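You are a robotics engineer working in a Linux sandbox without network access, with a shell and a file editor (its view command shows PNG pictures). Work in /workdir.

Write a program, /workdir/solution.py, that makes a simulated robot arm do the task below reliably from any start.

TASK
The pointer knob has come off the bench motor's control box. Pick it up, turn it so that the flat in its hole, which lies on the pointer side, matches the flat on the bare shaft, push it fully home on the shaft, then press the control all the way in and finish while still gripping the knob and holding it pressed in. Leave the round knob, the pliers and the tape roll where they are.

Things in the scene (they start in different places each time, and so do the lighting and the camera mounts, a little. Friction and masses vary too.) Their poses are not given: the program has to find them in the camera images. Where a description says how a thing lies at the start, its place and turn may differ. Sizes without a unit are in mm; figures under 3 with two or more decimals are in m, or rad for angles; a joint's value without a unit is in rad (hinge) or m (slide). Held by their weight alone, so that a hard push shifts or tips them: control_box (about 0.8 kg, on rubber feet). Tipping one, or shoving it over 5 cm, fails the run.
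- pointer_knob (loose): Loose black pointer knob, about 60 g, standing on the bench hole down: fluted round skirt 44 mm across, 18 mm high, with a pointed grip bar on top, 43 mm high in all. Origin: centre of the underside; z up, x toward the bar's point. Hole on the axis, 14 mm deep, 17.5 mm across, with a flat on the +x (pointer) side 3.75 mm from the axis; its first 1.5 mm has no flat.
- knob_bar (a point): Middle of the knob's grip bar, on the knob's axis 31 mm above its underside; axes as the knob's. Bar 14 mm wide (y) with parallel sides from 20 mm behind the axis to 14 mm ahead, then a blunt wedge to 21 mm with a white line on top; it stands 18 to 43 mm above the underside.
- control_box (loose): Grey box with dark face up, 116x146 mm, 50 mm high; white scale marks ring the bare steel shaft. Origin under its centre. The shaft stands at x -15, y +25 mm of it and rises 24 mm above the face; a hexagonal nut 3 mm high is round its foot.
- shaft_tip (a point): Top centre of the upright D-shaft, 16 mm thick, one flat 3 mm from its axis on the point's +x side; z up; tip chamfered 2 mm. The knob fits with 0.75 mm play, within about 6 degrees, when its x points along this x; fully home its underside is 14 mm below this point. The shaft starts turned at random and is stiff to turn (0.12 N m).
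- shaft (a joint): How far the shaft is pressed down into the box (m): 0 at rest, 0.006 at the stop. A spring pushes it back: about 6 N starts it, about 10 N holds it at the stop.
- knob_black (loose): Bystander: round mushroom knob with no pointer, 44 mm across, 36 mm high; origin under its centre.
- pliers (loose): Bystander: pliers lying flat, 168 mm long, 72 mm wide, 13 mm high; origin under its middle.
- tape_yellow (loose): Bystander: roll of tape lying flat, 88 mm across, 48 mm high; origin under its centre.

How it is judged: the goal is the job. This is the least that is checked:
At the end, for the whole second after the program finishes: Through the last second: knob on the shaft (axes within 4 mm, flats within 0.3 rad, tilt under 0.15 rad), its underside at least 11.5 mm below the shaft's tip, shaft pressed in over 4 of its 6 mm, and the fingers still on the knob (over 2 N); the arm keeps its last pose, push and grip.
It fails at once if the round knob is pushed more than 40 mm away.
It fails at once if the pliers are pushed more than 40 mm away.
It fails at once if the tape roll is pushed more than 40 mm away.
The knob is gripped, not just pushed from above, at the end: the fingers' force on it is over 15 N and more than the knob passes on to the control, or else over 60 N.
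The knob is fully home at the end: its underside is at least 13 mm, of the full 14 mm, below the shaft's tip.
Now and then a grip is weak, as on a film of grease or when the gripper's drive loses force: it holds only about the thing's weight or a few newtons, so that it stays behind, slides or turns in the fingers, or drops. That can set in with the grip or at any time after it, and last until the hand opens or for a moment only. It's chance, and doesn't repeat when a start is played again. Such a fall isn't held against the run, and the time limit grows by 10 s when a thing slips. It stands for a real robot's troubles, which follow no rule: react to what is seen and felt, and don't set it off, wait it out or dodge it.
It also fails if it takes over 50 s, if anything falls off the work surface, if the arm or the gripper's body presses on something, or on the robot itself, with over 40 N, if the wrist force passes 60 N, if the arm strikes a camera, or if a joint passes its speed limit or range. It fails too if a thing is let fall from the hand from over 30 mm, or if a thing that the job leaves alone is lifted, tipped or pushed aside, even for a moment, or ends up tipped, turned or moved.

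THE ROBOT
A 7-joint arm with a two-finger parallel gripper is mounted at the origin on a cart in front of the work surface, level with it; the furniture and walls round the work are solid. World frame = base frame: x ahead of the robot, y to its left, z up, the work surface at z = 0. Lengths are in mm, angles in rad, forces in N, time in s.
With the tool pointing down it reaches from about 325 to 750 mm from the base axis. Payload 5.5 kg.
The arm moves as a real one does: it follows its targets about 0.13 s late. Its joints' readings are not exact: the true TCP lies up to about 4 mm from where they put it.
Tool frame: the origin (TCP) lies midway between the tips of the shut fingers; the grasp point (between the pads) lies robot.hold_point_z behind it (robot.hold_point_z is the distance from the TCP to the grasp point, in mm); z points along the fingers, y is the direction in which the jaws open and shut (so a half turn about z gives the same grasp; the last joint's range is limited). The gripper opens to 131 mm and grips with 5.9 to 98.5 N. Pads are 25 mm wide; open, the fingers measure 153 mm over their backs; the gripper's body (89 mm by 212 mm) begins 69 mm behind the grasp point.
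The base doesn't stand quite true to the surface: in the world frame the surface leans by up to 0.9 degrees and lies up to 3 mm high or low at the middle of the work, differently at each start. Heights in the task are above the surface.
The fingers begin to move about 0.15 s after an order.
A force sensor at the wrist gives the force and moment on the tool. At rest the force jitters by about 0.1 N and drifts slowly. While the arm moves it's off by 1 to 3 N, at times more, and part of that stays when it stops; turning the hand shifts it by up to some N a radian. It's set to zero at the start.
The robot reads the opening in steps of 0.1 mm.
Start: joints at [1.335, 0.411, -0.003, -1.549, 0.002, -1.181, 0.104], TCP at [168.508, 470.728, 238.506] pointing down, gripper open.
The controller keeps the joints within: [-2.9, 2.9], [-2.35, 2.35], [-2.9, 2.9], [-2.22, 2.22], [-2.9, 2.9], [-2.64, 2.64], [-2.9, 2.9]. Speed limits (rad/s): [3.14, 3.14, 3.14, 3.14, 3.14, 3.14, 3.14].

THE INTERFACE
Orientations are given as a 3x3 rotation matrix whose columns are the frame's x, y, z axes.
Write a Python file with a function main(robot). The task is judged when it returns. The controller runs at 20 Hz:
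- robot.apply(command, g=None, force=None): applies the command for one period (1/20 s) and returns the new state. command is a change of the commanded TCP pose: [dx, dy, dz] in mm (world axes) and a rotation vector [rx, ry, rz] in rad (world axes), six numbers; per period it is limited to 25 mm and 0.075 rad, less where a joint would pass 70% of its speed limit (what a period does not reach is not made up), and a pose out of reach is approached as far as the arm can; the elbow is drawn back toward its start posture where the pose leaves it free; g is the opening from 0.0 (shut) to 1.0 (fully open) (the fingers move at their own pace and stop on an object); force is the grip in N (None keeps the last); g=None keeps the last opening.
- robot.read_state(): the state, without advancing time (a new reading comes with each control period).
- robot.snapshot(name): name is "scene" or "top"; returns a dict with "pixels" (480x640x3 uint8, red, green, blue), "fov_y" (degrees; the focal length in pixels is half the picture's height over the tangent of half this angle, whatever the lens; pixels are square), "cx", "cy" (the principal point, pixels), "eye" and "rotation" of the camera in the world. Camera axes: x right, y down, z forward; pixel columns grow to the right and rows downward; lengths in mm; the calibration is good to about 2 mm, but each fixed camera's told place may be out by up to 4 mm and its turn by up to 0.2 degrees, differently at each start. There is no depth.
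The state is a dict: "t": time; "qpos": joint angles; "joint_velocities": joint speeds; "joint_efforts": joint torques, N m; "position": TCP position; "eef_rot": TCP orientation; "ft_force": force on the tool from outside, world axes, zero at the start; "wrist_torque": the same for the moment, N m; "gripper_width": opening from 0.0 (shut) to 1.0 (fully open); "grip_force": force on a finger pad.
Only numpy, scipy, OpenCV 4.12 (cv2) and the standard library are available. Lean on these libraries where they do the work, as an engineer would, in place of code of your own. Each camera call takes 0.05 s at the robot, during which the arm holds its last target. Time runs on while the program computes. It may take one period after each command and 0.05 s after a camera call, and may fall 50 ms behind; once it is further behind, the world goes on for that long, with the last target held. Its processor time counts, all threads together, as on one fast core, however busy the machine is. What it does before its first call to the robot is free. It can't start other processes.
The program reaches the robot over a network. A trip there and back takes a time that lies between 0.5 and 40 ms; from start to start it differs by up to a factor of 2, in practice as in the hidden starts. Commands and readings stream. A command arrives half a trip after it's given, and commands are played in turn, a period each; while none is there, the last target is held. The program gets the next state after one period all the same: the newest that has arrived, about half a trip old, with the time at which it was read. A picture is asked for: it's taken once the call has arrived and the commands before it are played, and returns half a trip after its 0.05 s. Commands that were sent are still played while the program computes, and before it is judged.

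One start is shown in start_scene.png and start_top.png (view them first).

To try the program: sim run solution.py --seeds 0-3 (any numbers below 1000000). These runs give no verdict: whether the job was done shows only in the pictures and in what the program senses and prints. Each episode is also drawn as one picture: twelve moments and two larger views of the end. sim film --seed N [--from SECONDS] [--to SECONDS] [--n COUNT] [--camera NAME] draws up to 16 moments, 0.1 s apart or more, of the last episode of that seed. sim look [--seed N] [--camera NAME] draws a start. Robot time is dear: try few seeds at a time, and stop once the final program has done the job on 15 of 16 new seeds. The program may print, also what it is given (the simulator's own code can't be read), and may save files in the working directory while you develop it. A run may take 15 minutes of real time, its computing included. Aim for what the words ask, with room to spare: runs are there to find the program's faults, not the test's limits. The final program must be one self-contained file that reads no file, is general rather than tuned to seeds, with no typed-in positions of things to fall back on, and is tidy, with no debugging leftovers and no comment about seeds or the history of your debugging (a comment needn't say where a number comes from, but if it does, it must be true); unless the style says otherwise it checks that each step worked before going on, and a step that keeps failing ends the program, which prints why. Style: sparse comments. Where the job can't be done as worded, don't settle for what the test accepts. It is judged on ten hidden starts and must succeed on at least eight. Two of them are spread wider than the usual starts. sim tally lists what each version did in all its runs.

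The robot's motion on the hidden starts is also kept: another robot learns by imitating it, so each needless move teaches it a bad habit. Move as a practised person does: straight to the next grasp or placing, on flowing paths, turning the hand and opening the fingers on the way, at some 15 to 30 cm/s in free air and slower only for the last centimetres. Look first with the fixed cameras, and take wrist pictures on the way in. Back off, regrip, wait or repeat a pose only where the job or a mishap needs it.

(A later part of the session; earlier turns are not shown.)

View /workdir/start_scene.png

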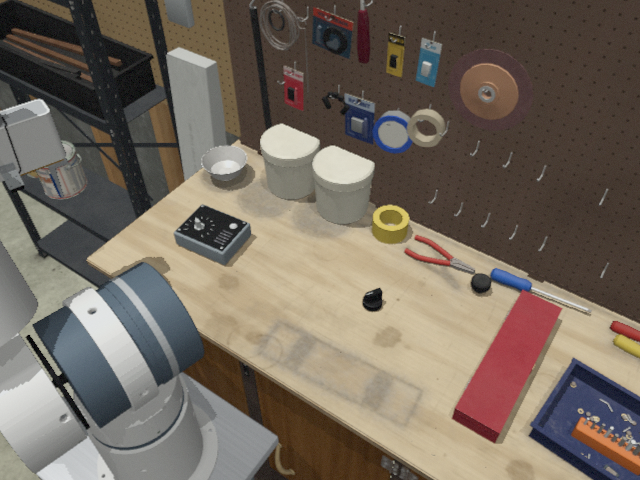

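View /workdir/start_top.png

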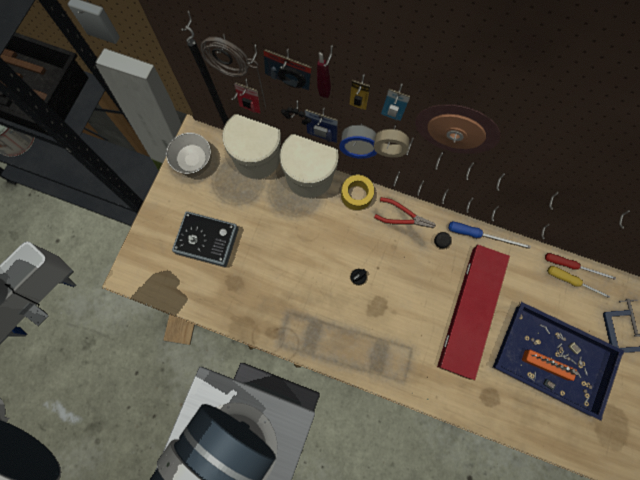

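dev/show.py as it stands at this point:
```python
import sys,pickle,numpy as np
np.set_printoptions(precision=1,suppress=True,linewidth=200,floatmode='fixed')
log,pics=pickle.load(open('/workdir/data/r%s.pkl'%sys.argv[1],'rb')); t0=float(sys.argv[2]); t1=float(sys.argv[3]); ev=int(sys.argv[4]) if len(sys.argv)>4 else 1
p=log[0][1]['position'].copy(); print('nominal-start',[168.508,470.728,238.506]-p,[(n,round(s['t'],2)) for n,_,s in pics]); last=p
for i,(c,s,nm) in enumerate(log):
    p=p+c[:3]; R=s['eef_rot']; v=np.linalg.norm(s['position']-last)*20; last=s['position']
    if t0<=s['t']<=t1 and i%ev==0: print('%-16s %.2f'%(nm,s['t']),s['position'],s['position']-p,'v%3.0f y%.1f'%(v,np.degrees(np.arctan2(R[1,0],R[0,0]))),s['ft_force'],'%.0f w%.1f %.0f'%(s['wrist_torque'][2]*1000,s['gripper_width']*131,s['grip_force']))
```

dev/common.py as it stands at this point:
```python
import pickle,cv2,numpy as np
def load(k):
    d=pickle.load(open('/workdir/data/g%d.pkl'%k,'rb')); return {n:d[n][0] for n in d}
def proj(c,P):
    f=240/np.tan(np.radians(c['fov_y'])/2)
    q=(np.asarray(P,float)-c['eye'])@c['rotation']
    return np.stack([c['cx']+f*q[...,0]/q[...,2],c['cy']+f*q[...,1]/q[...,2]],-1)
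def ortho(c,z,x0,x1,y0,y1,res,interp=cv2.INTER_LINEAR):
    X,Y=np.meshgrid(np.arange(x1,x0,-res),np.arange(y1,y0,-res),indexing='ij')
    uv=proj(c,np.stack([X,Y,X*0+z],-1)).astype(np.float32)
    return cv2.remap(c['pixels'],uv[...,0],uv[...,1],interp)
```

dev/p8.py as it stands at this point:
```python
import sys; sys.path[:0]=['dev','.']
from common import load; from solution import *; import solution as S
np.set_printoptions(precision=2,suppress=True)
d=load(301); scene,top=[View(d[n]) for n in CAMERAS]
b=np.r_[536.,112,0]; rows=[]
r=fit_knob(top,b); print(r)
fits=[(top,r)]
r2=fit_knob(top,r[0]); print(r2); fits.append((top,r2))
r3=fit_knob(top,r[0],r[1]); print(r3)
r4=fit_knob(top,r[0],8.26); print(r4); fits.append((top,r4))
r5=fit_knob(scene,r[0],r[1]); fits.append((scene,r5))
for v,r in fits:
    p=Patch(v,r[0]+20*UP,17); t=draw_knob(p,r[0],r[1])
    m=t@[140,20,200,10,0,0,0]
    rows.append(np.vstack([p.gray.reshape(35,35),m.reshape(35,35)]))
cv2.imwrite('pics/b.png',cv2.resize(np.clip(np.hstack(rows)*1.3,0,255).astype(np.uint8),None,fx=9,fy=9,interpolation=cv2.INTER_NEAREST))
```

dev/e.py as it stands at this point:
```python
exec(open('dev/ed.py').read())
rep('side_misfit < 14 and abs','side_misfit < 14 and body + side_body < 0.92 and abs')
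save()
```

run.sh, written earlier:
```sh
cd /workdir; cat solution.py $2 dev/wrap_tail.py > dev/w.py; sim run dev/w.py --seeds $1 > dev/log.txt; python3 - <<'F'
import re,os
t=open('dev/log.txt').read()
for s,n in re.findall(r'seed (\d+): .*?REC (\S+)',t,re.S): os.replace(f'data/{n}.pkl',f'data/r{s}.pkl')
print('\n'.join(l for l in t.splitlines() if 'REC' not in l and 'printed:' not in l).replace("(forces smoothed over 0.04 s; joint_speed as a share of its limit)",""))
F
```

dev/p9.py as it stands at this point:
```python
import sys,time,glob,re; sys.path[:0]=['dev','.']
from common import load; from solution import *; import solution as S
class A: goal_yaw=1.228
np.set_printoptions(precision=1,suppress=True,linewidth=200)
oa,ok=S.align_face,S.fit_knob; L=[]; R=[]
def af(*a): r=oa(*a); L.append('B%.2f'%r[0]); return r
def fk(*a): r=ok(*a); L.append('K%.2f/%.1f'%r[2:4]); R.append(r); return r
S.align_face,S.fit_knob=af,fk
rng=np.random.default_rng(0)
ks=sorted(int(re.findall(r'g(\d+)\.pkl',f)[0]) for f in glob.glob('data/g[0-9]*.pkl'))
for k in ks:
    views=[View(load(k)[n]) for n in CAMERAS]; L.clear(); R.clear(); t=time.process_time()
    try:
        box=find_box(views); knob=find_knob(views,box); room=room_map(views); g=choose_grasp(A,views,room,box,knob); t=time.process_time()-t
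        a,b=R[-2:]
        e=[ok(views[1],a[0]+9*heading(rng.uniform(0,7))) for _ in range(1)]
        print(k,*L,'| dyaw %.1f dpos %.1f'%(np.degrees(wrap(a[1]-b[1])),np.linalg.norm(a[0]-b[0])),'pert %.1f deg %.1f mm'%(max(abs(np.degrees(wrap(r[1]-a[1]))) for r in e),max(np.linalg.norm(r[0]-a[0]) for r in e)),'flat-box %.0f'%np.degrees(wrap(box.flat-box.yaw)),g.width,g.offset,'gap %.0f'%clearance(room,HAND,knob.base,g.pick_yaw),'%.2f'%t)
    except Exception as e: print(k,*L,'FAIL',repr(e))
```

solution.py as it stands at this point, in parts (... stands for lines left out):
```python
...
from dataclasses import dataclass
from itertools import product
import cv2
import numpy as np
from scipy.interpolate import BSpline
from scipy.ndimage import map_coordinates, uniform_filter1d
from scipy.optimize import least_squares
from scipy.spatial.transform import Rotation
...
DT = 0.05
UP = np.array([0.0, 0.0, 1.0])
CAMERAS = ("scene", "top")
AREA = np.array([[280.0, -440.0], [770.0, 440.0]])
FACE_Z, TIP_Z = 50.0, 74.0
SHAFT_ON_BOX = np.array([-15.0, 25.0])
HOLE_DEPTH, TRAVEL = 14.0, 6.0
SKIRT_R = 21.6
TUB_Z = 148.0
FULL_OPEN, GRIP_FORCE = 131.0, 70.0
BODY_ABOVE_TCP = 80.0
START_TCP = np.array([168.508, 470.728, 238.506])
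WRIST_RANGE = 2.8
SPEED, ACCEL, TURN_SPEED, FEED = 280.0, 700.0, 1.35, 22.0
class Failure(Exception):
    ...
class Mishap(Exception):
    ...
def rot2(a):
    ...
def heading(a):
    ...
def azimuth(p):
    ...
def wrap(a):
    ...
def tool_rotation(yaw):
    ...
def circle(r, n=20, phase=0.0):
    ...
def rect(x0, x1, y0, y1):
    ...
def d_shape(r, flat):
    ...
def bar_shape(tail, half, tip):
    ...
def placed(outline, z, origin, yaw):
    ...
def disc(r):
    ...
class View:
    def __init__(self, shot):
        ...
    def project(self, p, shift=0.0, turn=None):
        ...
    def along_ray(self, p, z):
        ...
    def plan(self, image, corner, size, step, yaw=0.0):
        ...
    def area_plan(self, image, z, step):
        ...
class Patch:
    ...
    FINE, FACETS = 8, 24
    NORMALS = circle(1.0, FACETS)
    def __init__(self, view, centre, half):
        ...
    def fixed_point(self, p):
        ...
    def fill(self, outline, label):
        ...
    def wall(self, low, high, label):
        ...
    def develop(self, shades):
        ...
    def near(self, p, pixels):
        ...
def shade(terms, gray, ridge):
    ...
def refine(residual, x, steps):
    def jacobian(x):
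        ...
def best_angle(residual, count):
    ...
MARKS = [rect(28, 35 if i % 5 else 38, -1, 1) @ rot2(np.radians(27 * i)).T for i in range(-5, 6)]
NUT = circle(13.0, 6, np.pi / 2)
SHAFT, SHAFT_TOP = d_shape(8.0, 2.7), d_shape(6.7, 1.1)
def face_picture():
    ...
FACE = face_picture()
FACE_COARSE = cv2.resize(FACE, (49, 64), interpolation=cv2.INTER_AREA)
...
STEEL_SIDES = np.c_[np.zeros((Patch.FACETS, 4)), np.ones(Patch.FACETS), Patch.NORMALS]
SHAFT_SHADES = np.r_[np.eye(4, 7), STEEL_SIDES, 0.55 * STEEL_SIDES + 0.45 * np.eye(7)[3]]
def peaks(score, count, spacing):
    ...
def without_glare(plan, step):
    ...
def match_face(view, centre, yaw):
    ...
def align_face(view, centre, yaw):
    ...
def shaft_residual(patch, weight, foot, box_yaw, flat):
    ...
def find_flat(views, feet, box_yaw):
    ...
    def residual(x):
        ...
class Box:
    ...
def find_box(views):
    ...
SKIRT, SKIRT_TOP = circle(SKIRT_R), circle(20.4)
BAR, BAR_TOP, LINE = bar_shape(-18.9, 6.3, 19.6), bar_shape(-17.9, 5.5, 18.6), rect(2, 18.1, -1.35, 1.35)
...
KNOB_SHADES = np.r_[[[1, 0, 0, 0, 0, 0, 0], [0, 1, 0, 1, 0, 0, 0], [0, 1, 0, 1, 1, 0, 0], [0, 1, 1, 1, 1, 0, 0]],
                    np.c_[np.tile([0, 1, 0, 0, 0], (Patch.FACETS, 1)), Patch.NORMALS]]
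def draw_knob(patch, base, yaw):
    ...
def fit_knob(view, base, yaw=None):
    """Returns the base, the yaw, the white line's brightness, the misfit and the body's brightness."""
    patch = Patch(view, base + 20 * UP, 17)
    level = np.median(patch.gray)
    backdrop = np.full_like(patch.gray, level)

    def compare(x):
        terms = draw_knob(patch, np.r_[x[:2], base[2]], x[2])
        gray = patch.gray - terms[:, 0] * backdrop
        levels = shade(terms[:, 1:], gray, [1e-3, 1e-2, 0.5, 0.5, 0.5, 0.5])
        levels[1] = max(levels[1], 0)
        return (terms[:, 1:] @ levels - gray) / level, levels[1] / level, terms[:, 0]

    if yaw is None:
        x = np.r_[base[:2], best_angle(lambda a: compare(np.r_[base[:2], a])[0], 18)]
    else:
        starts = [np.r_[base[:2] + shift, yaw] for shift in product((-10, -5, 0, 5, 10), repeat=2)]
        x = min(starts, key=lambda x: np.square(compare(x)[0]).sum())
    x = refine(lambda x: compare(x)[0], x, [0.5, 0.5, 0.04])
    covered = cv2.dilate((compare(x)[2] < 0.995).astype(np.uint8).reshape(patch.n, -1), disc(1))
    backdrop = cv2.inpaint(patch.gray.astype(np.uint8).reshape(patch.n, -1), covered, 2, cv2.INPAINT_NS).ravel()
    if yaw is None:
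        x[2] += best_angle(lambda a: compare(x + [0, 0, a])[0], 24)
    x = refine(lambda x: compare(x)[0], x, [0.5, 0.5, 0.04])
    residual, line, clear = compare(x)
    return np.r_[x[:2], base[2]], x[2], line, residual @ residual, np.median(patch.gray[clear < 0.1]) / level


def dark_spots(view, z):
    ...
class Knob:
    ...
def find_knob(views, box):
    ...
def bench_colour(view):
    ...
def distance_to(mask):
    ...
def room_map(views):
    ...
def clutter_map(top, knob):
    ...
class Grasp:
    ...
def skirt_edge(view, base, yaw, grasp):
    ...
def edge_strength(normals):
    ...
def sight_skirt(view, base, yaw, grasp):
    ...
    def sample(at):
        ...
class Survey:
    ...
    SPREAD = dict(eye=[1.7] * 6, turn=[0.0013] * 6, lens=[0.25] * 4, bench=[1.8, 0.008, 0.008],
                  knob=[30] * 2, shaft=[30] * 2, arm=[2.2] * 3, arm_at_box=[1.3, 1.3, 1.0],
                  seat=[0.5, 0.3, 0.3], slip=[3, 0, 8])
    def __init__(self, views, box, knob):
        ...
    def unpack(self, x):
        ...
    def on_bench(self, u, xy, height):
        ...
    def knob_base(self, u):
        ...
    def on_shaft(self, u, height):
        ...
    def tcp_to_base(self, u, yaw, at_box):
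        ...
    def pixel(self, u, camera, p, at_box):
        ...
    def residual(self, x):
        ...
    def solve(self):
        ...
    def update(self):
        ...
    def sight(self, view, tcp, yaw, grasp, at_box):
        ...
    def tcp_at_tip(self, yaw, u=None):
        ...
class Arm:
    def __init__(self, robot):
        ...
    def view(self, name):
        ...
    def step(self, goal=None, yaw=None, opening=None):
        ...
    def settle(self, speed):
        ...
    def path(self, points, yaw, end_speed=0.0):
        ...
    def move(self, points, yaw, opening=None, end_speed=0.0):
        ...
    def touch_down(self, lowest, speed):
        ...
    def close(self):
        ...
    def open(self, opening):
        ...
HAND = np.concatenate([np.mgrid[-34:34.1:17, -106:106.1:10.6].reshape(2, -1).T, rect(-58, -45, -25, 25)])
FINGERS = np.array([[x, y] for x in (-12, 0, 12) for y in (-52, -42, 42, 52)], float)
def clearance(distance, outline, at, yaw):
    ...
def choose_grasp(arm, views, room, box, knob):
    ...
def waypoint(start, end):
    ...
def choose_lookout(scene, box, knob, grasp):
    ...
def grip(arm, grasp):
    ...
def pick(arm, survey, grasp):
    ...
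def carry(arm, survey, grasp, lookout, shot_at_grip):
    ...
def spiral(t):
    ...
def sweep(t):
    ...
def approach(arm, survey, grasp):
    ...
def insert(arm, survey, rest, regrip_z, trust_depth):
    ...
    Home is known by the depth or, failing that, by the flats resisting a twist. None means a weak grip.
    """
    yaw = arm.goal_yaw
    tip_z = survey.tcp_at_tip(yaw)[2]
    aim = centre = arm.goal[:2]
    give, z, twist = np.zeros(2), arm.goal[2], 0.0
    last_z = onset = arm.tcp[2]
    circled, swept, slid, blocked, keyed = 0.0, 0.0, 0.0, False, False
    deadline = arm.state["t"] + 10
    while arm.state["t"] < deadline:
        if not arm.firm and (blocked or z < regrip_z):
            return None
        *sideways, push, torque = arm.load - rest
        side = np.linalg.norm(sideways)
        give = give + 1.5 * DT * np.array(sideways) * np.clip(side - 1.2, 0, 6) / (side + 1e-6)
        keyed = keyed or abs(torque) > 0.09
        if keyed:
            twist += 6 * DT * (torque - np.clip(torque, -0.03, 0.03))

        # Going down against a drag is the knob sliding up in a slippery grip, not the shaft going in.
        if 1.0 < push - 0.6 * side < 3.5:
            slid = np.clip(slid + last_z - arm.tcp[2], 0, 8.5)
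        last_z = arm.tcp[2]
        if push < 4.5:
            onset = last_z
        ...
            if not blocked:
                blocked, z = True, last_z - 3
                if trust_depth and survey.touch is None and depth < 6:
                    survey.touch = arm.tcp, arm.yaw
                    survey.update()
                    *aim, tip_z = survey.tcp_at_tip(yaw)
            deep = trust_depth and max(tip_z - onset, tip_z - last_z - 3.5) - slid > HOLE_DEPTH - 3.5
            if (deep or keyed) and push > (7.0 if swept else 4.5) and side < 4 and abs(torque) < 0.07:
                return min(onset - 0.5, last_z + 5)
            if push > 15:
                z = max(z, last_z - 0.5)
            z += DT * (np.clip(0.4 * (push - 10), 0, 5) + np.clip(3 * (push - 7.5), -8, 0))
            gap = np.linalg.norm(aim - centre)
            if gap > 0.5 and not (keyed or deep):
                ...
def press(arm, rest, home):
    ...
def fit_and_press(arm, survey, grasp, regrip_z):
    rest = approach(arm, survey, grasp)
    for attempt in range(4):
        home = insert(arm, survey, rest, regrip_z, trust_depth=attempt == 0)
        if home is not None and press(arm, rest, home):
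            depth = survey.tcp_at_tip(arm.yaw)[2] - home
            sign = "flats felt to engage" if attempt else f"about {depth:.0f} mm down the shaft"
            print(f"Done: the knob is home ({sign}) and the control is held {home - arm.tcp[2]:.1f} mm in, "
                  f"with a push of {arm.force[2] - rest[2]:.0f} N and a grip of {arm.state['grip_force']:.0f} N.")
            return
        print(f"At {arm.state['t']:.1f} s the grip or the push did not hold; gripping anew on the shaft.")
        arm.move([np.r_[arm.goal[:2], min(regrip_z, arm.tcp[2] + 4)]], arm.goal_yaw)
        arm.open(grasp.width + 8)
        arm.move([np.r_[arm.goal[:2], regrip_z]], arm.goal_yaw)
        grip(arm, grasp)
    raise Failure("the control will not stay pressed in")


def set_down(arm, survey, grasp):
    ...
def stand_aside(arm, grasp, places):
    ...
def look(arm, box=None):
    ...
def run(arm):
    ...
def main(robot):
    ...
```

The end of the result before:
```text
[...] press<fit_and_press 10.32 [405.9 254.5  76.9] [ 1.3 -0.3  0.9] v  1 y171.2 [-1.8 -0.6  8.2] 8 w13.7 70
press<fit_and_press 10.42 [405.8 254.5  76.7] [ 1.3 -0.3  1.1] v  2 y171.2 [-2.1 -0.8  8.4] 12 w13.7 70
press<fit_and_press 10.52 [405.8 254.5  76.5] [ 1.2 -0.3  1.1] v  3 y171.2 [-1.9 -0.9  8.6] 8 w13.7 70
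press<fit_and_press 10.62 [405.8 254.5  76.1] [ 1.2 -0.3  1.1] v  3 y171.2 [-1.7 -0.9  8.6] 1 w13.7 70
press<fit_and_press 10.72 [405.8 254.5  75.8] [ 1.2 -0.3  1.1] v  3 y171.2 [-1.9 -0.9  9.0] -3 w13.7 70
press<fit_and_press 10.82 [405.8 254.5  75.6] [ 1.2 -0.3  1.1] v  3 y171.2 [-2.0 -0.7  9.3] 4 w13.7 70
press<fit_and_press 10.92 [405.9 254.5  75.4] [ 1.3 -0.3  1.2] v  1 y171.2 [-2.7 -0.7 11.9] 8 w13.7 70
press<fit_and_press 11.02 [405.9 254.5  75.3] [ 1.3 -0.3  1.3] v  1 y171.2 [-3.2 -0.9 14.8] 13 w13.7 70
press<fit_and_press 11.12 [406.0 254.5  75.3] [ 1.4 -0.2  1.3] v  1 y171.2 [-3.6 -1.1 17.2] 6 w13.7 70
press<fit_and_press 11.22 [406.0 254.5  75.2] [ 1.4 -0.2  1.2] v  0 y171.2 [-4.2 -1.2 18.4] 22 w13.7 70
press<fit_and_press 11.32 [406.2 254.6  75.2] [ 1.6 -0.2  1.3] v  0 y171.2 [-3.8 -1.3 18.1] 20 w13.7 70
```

```bash
cd /workdir; python3 - <<'E'
import cv2,numpy as np,sys
sys.path[:0]=['dev','.']
a=cv2.imread('pics/keep512.png')[675:,600:]; b=cv2.imread('pics/film_177_512.png')[675:,600:]
cv2.imwrite('pics/b.png',np.hstack([a,b]))
E
```

View /workdir/pics/b.png

View /workdir/pics/part_2_512.png

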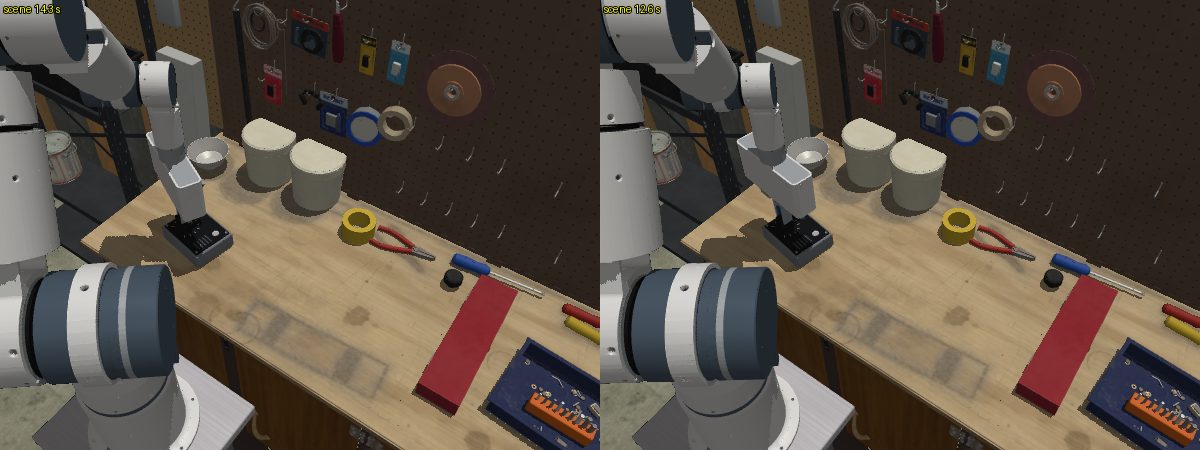

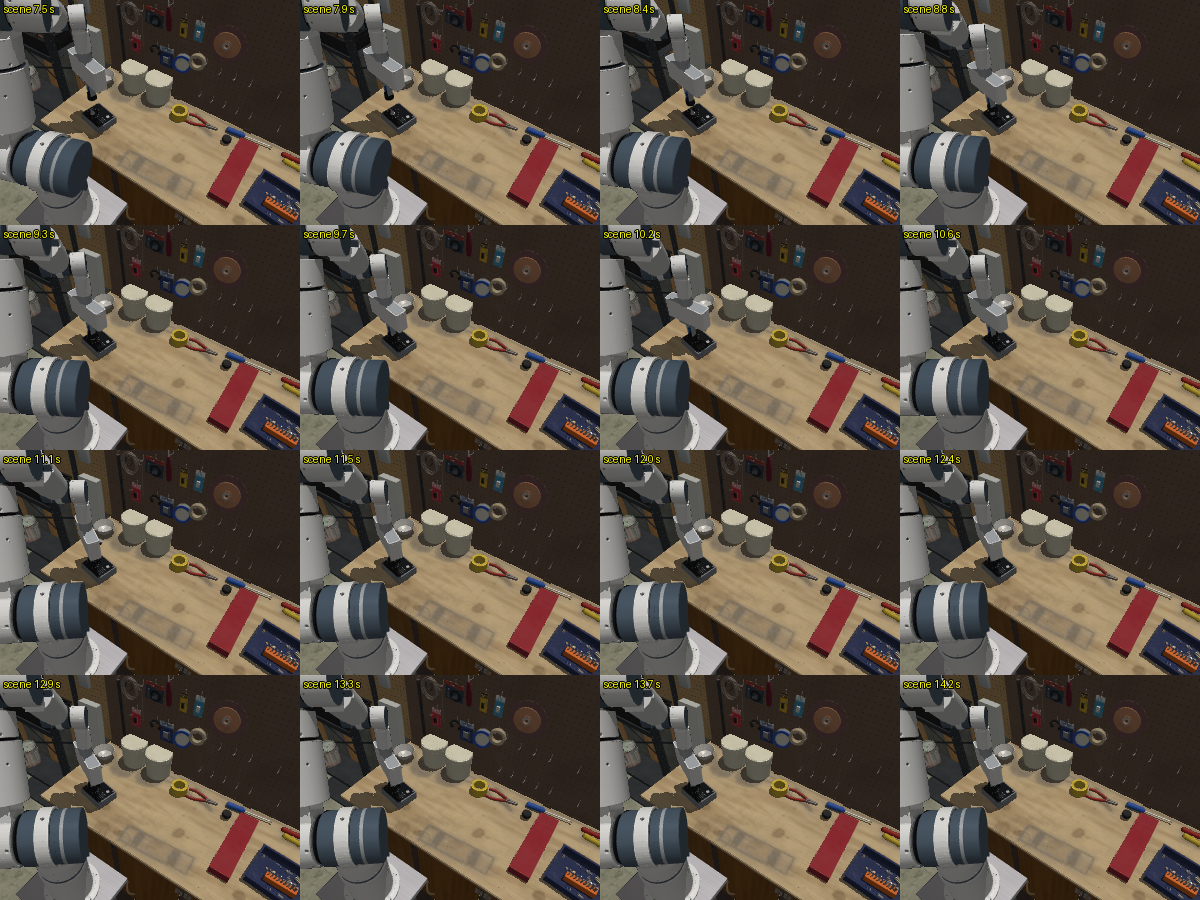

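```bash
cd /workdir; cat > dev/inj2.py <<'E'

_app=approach
def approach(arm,sv,g):
    f=sv.tcp_at_tip; sv.tcp_at_tip=lambda y,u=None:f(y,u)-5*UP
    return _app(arm,sv,g)
E
bash dev/run.sh 512 dev/inj2.py; python3 dev/show.py 512 9.6 12.6 1
```

```text
seed 512: ran (14.1 s, 0.39 s of it while the program computed)
  peaks : {'wrist_N': 21.01, 'joint_speed': 0.29}
    Done: the knob is home (about 8 mm down the shaft) and the control is held 6.4 mm in, with a push of 21 N and a grip of 70 N.
seed 512 drawn, picture: /workdir/pics/film_178_512.png
1 run
nominal-start [ 1.0 -0.3  0.3] [('scene', 0.07), ('top', 0.13), ('scene', 4.7), ('scene', 7.83)]
insert<fit_and_press 9.62 [405.3 254.2  82.5] [ 0.7 -0.7  3.3] v 22 y171.2 [0.2 0.7 0.1] 3 w13.7 70
insert<fit_and_press 9.68 [405.4 254.2  81.4] [ 0.7 -0.7  3.3] v 21 y171.2 [-0.6  0.5  4.9] -4 w13.7 70
insert<fit_and_press 9.72 [405.6 254.3  80.7] [ 1.1 -1.4  2.8] v 16 y171.2 [-1.1 -0.1  6.5] -4 w13.7 70
insert<fit_and_press 9.78 [405.6 254.3  79.7] [ 1.8 -1.3  1.8] v 20 y171.6 [-0.7  0.2  6.5] -14 w13.7 70
insert<fit_and_press 9.82 [405.7 254.5  79.0] [ 2.4 -0.6  1.2] v 14 y172.8 [-0.9 -0.3  6.4] -10 w13.7 70
insert<fit_and_press 9.88 [406.2 254.8  79.2] [3.0 0.3 1.4] v 12 y174.6 [-0.0 -1.1  7.2] -3 w13.7 70
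insert<fit_and_press 9.93 [406.4 255.2  78.7] [3.0 1.3 0.9] v 13 y176.9 [-0.3 -1.3  8.7] -10 w13.7 70
insert<fit_and_press 9.97 [406.1 255.2  77.4] [ 2.2  1.8 -0.4] v 26 y179.2 [0.2 0.8 7.5] 7 w13.7 70
insert<fit_and_press 10.03 [405.8 254.9  76.8] [ 1.4  1.8 -1.0] v 15 y-178.8 [-0.2  0.6  8.4] -10 w13.7 70
insert<fit_and_press 10.07 [406.0 254.7  76.5] [ 1.0  1.7 -1.2] v  8 y-177.2 [0.9 0.9 8.0] -20 w13.7 70
insert<fit_and_press 10.12 [406.3 254.4  76.6] [ 0.6  1.3 -1.2] v  7 y-176.1 [-1.2  2.5  7.4] -22 w13.7 70
insert<fit_and_press 10.18 [406.3 254.4  76.5] [ 0.7  1.1 -1.3] v  3 y-175.4 [-1.3  3.2  7.7] -23 w13.7 70
insert<fit_and_press 10.22 [406.3 254.4  76.5] [ 0.7  1.0 -1.2] v  3 y-175.1 [-1.1  2.4  8.3] -32 w13.7 70
insert<fit_and_press 10.28 [406.4 254.4  76.7] [ 0.9  0.8 -1.0] v  5 y-175.2 [-2.3  2.5  8.0] -0 w13.7 70
insert<fit_and_press 10.32 [406.5 254.5  77.4] [ 1.1  0.7 -0.4] v 14 y-176.2 [-4.7  1.6  7.6] 25 w13.7 70
insert<fit_and_press 10.38 [406.7 254.6  78.0] [1.5 0.7 0.2] v 13 y-177.7 [-4.4  2.3  8.1] 31 w13.7 70
insert<fit_and_press 10.43 [406.6 254.6  78.0] [1.7 0.5 0.3] v  2 y-179.6 [-4.8  1.5  6.9] 22 w13.7 70
insert<fit_and_press 10.47 [406.6 254.6  78.1] [2.0 0.4 0.3] v  1 y178.1 [-3.9 -0.4  6.4] 19 w13.7 70
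insert<fit_and_press 10.53 [406.5 254.6  78.1] [2.1 0.4 0.4] v  2 y175.6 [-3.2  0.2  6.8] 21 w13.7 70
insert<fit_and_press 10.57 [406.4 254.6  78.1] [2.2 0.3 0.4] v  1 y172.8 [-2.7 -0.4  8.0] 13 w13.7 70
insert<fit_and_press 10.62 [406.3 254.6  78.1] [2.2 0.3 0.4] v  1 y169.9 [-2.4 -0.7  7.1] 9 w13.7 70
insert<fit_and_press 10.68 [406.3 254.6  78.1] [1.6 0.1 0.4] v  1 y166.9 [-1.3 -0.3  8.5] 14 w13.7 70
insert<fit_and_press 10.72 [406.3 254.7  78.1] [ 1.1 -0.3  0.4] v  1 y164.0 [-1.2 -0.6  7.5] 14 w13.7 70
insert<fit_and_press 10.78 [406.3 254.8  78.1] [ 0.8 -0.7  0.4] v  2 y161.1 [-2.1 -0.6  7.1] 8 w13.7 70
insert<fit_and_press 10.82 [406.3 254.8  78.0] [ 0.7 -1.3  0.3] v  2 y158.5 [-2.3 -1.6  7.4] 20 w13.7 70
insert<fit_and_press 10.88 [406.4 254.8  77.9] [ 0.8 -1.9  0.1] v  3 y156.0 [-3.1 -3.3  7.9] 44 w13.7 70
insert<fit_and_press 10.93 [406.4 254.7  77.7] [ 1.0 -1.8  0.0] v  3 y153.9 [-3.6 -4.5  7.3] 75 w13.7 70
insert<fit_and_press 10.97 [406.4 254.7  77.6] [ 1.2 -1.6 -0.1] v  2 y152.2 [-2.6 -4.7  7.3] 113 w13.7 70
insert<fit_and_press 11.03 [406.4 254.7  77.6] [ 1.3 -1.4 -0.2] v  2 y150.8 [-2.2 -5.5  7.7] 128 w13.7 70
insert<fit_and_press 11.07 [406.3 254.7  77.5] [ 1.4 -1.2 -0.2] v  1 y150.1 [-1.6 -5.1  7.6] 125 w13.7 70
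insert<fit_and_press 11.12 [406.3 254.6  77.6] [ 1.5 -0.9 -0.1] v  1 y150.1 [-2.3 -4.5  7.8] 113 w13.7 70
insert<fit_and_press 11.18 [406.4 254.6  77.6] [ 1.6 -0.7 -0.2] v  1 y150.8 [-2.6 -3.8  6.6] 53 w13.7 70
insert<fit_and_press 11.22 [406.4 254.7  77.3] [ 1.8 -0.5 -0.3] v  5 y151.9 [-3.5 -3.7  7.8] 24 w13.7 70
insert<fit_and_press 11.28 [406.3 254.6  76.6] [ 1.9 -0.5 -1.1] v 15 y153.1 [-1.5 -1.9  8.2] 29 w13.7 70
press<fit_and_press 11.32 [406.2 254.6  76.2] [ 1.8 -0.4 -0.8] v  8 y154.1 [-0.4 -1.3  8.1] 25 w13.7 70
press<fit_and_press 11.38 [406.3 254.6  76.2] [ 1.8 -0.4 -0.5] v  0 y154.6 [-1.5 -1.1  8.3] 16 w13.7 70
press<fit_and_press 11.43 [406.2 254.6  76.1] [ 1.8 -0.4 -0.6] v  4 y154.8 [-1.2 -1.5  8.4] 11 w13.7 70
press<fit_and_press 11.47 [406.2 254.6  75.9] [ 1.8 -0.4 -0.5] v  3 y155.0 [-1.2 -1.3  8.4] 14 w13.7 70
press<fit_and_press 11.53 [406.3 254.7  76.0] [ 1.8 -0.4 -0.4] v  1 y155.1 [-1.6 -2.1  9.2] 11 w13.7 70
press<fit_and_press 11.57 [406.3 254.7  75.9] [ 1.8 -0.4 -0.3] v  1 y155.1 [-1.7 -1.8  8.9] 8 w13.7 70
press<fit_and_press 11.62 [406.3 254.7  75.9] [ 1.9 -0.4 -0.2] v  1 y155.2 [-1.9 -1.9  8.7] 17 w13.7 70
press<fit_and_press 11.68 [406.3 254.7  75.9] [ 1.9 -0.3  0.0] v  0 y155.2 [-2.0 -2.0  8.7] 8 w13.7 70
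press<fit_and_press 11.72 [406.3 254.7  75.9] [ 1.9 -0.3  0.1] v  1 y155.2 [-2.3 -2.2  8.5] 15 w13.7 70
press<fit_and_press 11.78 [406.3 254.7  75.9] [ 1.9 -0.3  0.3] v  0 y155.3 [-2.4 -2.4  8.6] 20 w13.7 70
press<fit_and_press 11.82 [406.3 254.7  75.8] [ 1.9 -0.3  0.4] v  0 y155.3 [-2.6 -2.3  8.4] 25 w13.7 70
press<fit_and_press 11.88 [406.4 254.7  75.8] [ 1.9 -0.3  0.5] v  1 y155.3 [-2.8 -2.4  8.5] 12 w13.7 70
press<fit_and_press 11.93 [406.4 254.7  75.8] [ 1.9 -0.3  0.7] v  0 y155.3 [-3.1 -2.7  8.8] 21 w13.7 70
press<fit_and_press 11.97 [406.4 254.8  75.8] [ 2.0 -0.3  0.8] v  0 y155.4 [-3.3 -2.7  8.7] 21 w13.7 70
press<fit_and_press 12.03 [406.4 254.8  75.8] [ 2.0 -0.3  0.9] v  1 y155.4 [-3.5 -2.7  8.8] 24 w13.7 70
press<fit_and_press 12.07 [406.4 254.8  75.8] [ 2.0 -0.2  1.1] v  1 y155.4 [-3.1 -3.5  8.7] 25 w13.7 70
press<fit_and_press 12.12 [406.4 254.8  75.8] [ 1.9 -0.2  1.2] v  1 y155.4 [-2.9 -4.0  8.7] 34 w13.7 70
press<fit_and_press 12.18 [406.4 254.8  75.8] [ 2.0 -0.2  1.4] v  1 y155.4 [-3.4 -3.4  8.4] 29 w13.7 70
press<fit_and_press 12.22 [406.4 254.8  75.8] [ 2.0 -0.2  1.6] v  0 y155.4 [-3.5 -3.5  8.7] 26 w13.7 70
press<fit_and_press 12.28 [406.4 254.8  75.8] [ 2.0 -0.2  1.7] v  1 y155.4 [-3.5 -3.5  9.0] 23 w13.7 70
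press<fit_and_press 12.32 [406.4 254.8  75.6] [ 1.9 -0.2  1.6] v  5 y155.4 [-3.2 -3.4  8.9] 17 w13.7 70
press<fit_and_press 12.38 [406.4 254.8  75.4] [ 2.0 -0.2  1.6] v  3 y155.4 [-3.6 -3.1 11.6] 33 w13.7 70
press<fit_and_press 12.43 [406.4 254.8  75.4] [ 2.0 -0.3  1.7] v  1 y155.4 [-3.9 -3.2 13.4] 27 w13.7 70
press<fit_and_press 12.47 [406.4 254.8  75.3] [ 2.0 -0.3  1.7] v  1 y155.4 [-4.3 -3.0 15.1] 24 w13.7 70
press<fit_and_press 12.53 [406.4 254.8  75.3] [ 2.0 -0.3  1.7] v  1 y155.4 [-4.3 -3.1 16.4] 27 w13.7 70
press<fit_and_press 12.57 [406.4 254.8  75.3] [ 2.0 -0.3  1.7] v  1 y155.4 [-4.3 -2.8 17.8] 18 w13.7 70
```

```bash
cd /workdir; cat > dev/p8.py <<'E'
import sys; sys.path[:0]=['dev','.']
from common import load; from solution import *; import solution as S
np.set_printoptions(precision=1,suppress=True)
d=load(513); scene,top=[View(d[n]) for n in CAMERAS]
r=fit_knob(top,np.r_[510.,224,0]); base,yaw=r[:2]
p=Patch(scene,base+20*UP,17); level=np.median(p.gray)
def c(x,g=p.gray,lv=level):
    terms=draw_knob(p,np.r_[x[:2],0],x[2]); gray=g-terms[:,0]*lv
    l=shade(terms[:,1:],gray,[1e-3,1e-2,.5,.5,.5,.5]); l[1]=max(l[1],0)
    return np.square((terms[:,1:]@l-gray)/lv).sum()
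print(np.array([[c(np.r_[base[:2]+(a,b),yaw]) for a in range(-20,11,5)] for b in range(-10,11,5)]))
t=draw_knob(p,base,yaw)@[140,20,200,10,0,0,0]
cv2.imwrite('pics/b.png',cv2.resize(np.clip(np.hstack([p.gray.reshape(35,35),t.reshape(35,35)])*1.3,0,255).astype(np.uint8),None,fx=12,fy=12,interpolation=cv2.INTER_NEAREST))
E
python3 dev/p8.py
```

View /workdir/pics/b.png

```text
[[330.9 329.  337.8 344.7 345.5 341.5 333.9]
 [334.4 318.2 306.3 321.5 339.9 347.8 346.4]
 [326.1 319.1 307.  310.1 334.7 351.  356.8]
 [292.2 299.5 308.3 320.  337.7 353.1 361. ]
 [300.7 293.  300.8 319.  340.2 356.5 364. ]]
```

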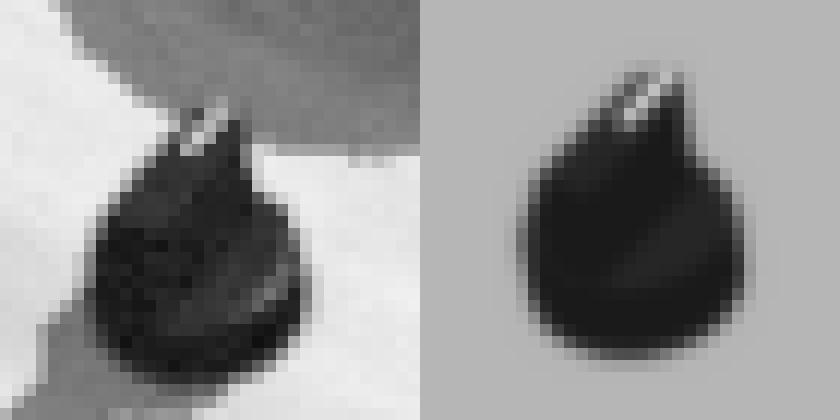

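```bash
cd /workdir; cp solution.py dev/v500.py; cat > dev/e.py <<'E'
exec(open('dev/ed.py').read())
rep('''    backdrop = np.full_like(patch.gray, level)
''','''    # Until the backdrop is known it is taken as even, and whatever is lighter is cut down to it.
    picture, backdrop = np.minimum(patch.gray, level), np.full_like(patch.gray, level)
''')
rep("gray = patch.gray - terms[:, 0] * backdrop","gray = picture - terms[:, 0] * backdrop")
rep('''    backdrop = cv2.inpaint(patch.gray.astype(np.uint8).reshape(patch.n, -1), covered, 2, cv2.INPAINT_NS).ravel()
''','''    picture = patch.gray
    backdrop = cv2.inpaint(picture.astype(np.uint8).reshape(patch.n, -1), covered, 2, cv2.INPAINT_NS).ravel()
''')
rep("np.median(patch.gray[clear < 0.1])","np.median(picture[clear < 0.1])")
rep('''    circled, swept, slid, blocked, keyed = 0.0, 0.0, 0.0, False, False
''','''    circled, swept, slid, slack, blocked, keyed = 0.0, 0.0, 0.0, 0, False, False
''')
rep('''        keyed = keyed or abs(torque) > 0.09
        if keyed:
            twist += 6 * DT * (torque - np.clip(torque, -0.03, 0.03))
''','''        if not keyed and abs(torque) > 0.09:
            # The flats have met at one end of their play: turn back toward its middle.
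            keyed, slack = True, 6 * np.sign(torque)
        if keyed:
            twist += 0.03 * np.sign(slack) + 6 * DT * (torque - np.clip(torque, -0.03, 0.03))
            slack -= np.sign(slack)
''')
rep("side < 4 and abs(torque) < 0.07:","side < 4 and abs(torque) < 0.07 and not slack:")
rep('''            sign = "flats felt to engage" if attempt else f"about {depth:.0f} mm down the shaft"
''','''            by_depth = attempt == 0 and depth > HOLE_DEPTH - 4
            sign = f"about {depth:.0f} mm down the shaft" if by_depth else "flats felt to engage"
''')
save()
E
python3 dev/e.py; awk 'length>120' solution.py
cat > dev/p11.py <<'E'
import sys,glob,re,importlib; sys.path[:0]=['dev','.']
from common import load; import numpy as np,cv2
S=importlib.import_module(sys.argv[1]); rng=np.random.default_rng(1)
ok=S.fit_knob; L=[]
def fk(*a): r=ok(*a); L.append('%.2f/%.1f/%.2f'%r[2:]); return r
S.fit_knob=fk
ks=sorted(int(re.findall(r'g(\d+)\.pkl',f)[0]) for f in glob.glob('data/g[0-9]*.pkl')); bad=n=0; E=[]
for k in ks:
    d=load(k); views=[S.View(d[c]) for c in S.CAMERAS]; box=S.find_box(views); L.clear(); k0=S.find_knob(views,box)
    if not k0: print(k,'PLAIN FAIL',L); continue
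    for j in range(2):
        a=rng.uniform(0,7); off=rng.uniform(-25,25); f=rng.uniform(.5,.7); vs=[]
        for c,v in zip(S.CAMERAS,views):
            ctr=k0.base+(70+off)*S.heading(a); m=np.zeros((480,640),np.float32)
            cv2.fillConvexPoly(m,v.project(S.placed(S.circle(70),0,ctr,0)).astype(np.int32),1); m=cv2.GaussianBlur(m,(0,0),.7)
            vs.append(S.View(dict(d[c],pixels=(d[c]['pixels']*(1-(1-f)*m[...,None])).astype(np.uint8))))
        L.clear(); k1=S.find_knob(vs,box); n+=1
        e=k1 and (np.linalg.norm(k1.base-k0.base),abs(np.degrees(S.wrap(k1.yaw-k0.yaw))))
        if not k1 or e[0]>3 or e[1]>8: bad+=1; print(k,j,e,L[:4])
        else: E.append(e)
print(bad,n,np.mean(E,0))
E
export OMP_NUM_THREADS=1; python3 dev/p11.py v500 > dev/oa & python3 dev/p11.py solution > dev/ob; wait; cat dev/oa; echo; cat dev/ob
```

```text
2 1 None ['0.00/16.5/0.09', '0.00/4.4/0.28', '0.44/21.6/0.74', '0.17/10.1/0.74']
7 1 None ['0.00/8.6/0.22', '0.02/8.2/0.27', '1.66/9.7/0.66', '0.26/6.0/0.60']
9 1 None ['0.56/2.6/0.21', '0.47/28.1/0.48', '0.00/5.2/0.30', '0.00/38.4/0.97']
12 1 None ['0.00/5.9/0.30', '0.00/8.1/0.22', '0.52/22.0/0.40', '0.00/7.5/0.51']
15 1 None ['0.00/4.1/0.38', '0.00/5.4/0.42', '0.00/8.1/0.57', '0.09/7.3/0.62']
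206 0 None ['0.58/8.8/0.46', '0.00/33.1/0.87', '0.00/5.3/0.60', '0.23/7.8/0.64']
206 1 None ['0.00/5.3/0.60', '0.62/3.5/0.31', '0.00/47.1/1.01', '0.23/7.8/0.64']
213 0 None ['0.00/4.5/0.40', '0.02/2.9/0.48', '0.00/35.4/1.06', '0.53/8.5/0.61']
221 0 None ['0.00/2.0/0.37', '0.00/4.0/0.35', '0.00/11.6/0.40', '0.18/13.8/0.94']
229 0 None ['0.56/2.7/0.35', '0.00/30.8/0.54', '0.00/1.2/0.35', '0.00/17.3/0.34']
229 1 None ['0.00/1.2/0.35', '0.00/3.7/0.32', '0.00/17.3/0.34', '0.00/7.4/0.59']
301 0 None ['2.11/9.1/0.11', '0.00/6.2/0.57', '0.00/2.2/0.28', '0.48/22.4/0.97']
402 0 None ['0.00/3.9/0.33', '0.00/6.0/0.37', '0.00/15.4/0.34', '0.00/5.9/0.53']
404 1 None ['0.00/7.6/0.30', '0.00/12.3/0.31', '0.02/12.9/0.45', '0.00/6.6/0.51']
405 1 None ['0.99/3.9/0.20', '0.52/26.5/0.74', '0.00/6.9/0.28', '0.00/32.7/0.97']
410 0 None ['0.87/1.1/0.18', '0.64/24.5/0.66', '0.05/6.2/0.28', '0.15/24.1/0.96']
410 1 None ['0.00/4.6/0.20', '0.05/6.2/0.28', '0.15/24.1/0.96', '0.00/21.0/0.95']
412 1 None ['0.01/5.2/0.29', '0.95/2.7/0.27', '0.11/7.4/0.69', '0.00/12.3/0.57']
413 0 None ['0.05/3.9/0.27', '0.00/5.3/0.26', '0.00/27.4/0.67', '0.05/5.3/0.57']
416 1 None ['0.03/10.7/0.29', '0.49/5.5/0.25', '0.14/21.7/0.64', '0.00/20.5/1.00']
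417 1 None ['0.08/2.0/0.37', '0.00/3.8/0.26', '0.07/7.2/0.65', '0.41/4.1/0.27']
418 0 None ['0.04/5.2/0.30', '0.40/4.3/0.25', '0.31/2.8/0.27', '0.00/8.5/0.54']
418 1 None ['0.00/12.0/0.28', '0.04/5.2/0.30', '0.00/8.5/0.54', '0.00/18.9/0.81']
425 1 None ['0.00/1.7/0.42', '1.46/4.0/0.46', '1.07/4.5/0.51', '0.00/2.5/0.52']
426 0 None ['0.00/3.4/0.36', '1.40/3.8/0.45', '0.19/21.5/0.60', '0.21/14.2/0.97']
426 1 None ['0.00/3.4/0.36', '0.71/1.4/0.40', '1.58/6.9/0.62', '0.21/14.2/0.97']
436 0 None ['0.00/9.3/0.40', '0.00/6.6/0.36', '0.00/6.2/0.54', '0.51/7.7/0.46']
436 1 None ['0.00/9.3/0.40', '0.64/5.6/0.35', '0.00/23.2/0.59', '0.00/6.2/0.54']
438 0 None ['0.00/10.2/0.29', '1.14/2.8/0.29', '1.29/7.8/0.65', '0.78/32.9/0.98']
439 1 None ['0.08/2.8/0.27', '0.34/3.1/0.43', '1.29/3.0/0.50', '0.00/12.7/0.60']
443 0 None ['0.01/1.2/0.37', '0.43/16.1/0.97', '0.00/7.4/0.41', '0.68/14.0/0.73']
444 0 None ['1.00/1.5/0.17', '0.16/24.1/0.69', '0.02/5.8/0.32', '0.13/21.0/0.81']
444 1 None ['0.02/5.8/0.32', '1.18/2.6/0.18', '0.22/13.3/0.60', '0.13/21.0/0.81']
449 0 None ['0.63/1.6/0.38', '0.31/1.8/0.40', '0.00/1.5/0.40', '0.05/10.2/0.96']
449 1 None ['0.00/1.5/0.40', '0.33/3.4/0.48', '0.74/4.1/0.52', '0.05/10.2/0.96']
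513 PLAIN FAIL ['0.73/3.1/0.31', '0.00/22.8/0.41', '0.00/4.2/0.38', '0.05/15.6/0.58', '0.00/6.1/0.54', '0.66/8.9/0.67', '0.50/27.9/0.77']
35 196 [0.24312122 0.80987529]

2 1 None ['0.00/16.5/0.10', '0.00/4.4/0.28', '0.00/23.2/0.74', '0.00/12.6/0.74']
9 1 None ['0.00/2.9/0.20', '0.00/4.8/0.30', '0.31/22.8/0.33', '0.00/8.9/0.55']
12 1 None ['0.00/6.0/0.30', '1.59/1.9/0.20', '0.73/4.0/0.78', '0.46/21.6/0.39']
15 1 None ['0.00/3.9/0.38', '0.04/5.1/0.42', '0.00/8.1/0.57', '0.17/7.1/0.62']
206 0 None ['0.74/5.4/0.47', '1.49/8.2/0.70', '0.00/4.5/0.60', '0.22/7.3/0.64']
213 0 None ['0.00/4.7/0.40', '0.02/2.8/0.48', '0.27/16.8/0.48', '0.63/8.5/0.61']
301 0 None ['2.09/6.0/0.11', '0.00/6.1/0.57', '0.00/2.2/0.28', '0.00/14.5/0.97']
402 0 None ['0.00/4.0/0.33', '0.56/5.4/0.37', '0.32/8.4/0.66', '0.00/14.3/0.34']
402 1 None ['0.00/4.0/0.33', '1.22/4.1/0.31', '1.12/7.5/0.62', '0.00/14.3/0.34']
418 0 None ['0.02/5.2/0.30', '0.40/4.4/0.25', '0.31/2.8/0.27', '0.00/8.8/0.55']
425 0 None ['0.00/1.7/0.42', '0.00/6.8/0.36', '0.06/2.6/0.52', '0.00/3.3/0.60']
425 1 None ['0.00/1.7/0.42', '1.42/4.0/0.46', '1.07/4.7/0.51', '0.06/2.6/0.52']
426 0 None ['0.00/3.3/0.36', '1.41/3.6/0.45', '1.45/5.2/0.57', '0.00/17.9/0.97']
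426 1 None ['0.00/3.3/0.36', '0.72/1.4/0.40', '1.59/6.0/0.62', '0.00/17.9/0.97']
436 1 None ['0.00/9.3/0.40', '0.55/5.4/0.35', '0.29/7.0/0.41', '0.00/6.3/0.54']
438 0 None ['0.00/10.4/0.29', '1.15/3.2/0.29', '1.25/7.8/0.65', '0.00/30.2/0.96']
439 1 None ['0.08/2.9/0.27', '0.36/3.5/0.45', '1.32/3.0/0.50', '0.00/12.5/0.59']
449 0 None ['0.62/1.7/0.38', '0.30/1.8/0.40', '0.00/1.5/0.40', '0.00/11.5/0.96']
449 1 None ['0.00/1.5/0.40', '0.35/3.3/0.48', '0.70/4.0/0.52', '0.00/11.5/0.96']
513 1 None ['0.00/3.6/0.38', '0.00/9.2/0.38', '0.00/14.9/0.58', '0.38/6.1/0.55']
20 198 [0.22991436 0.86280212]
```

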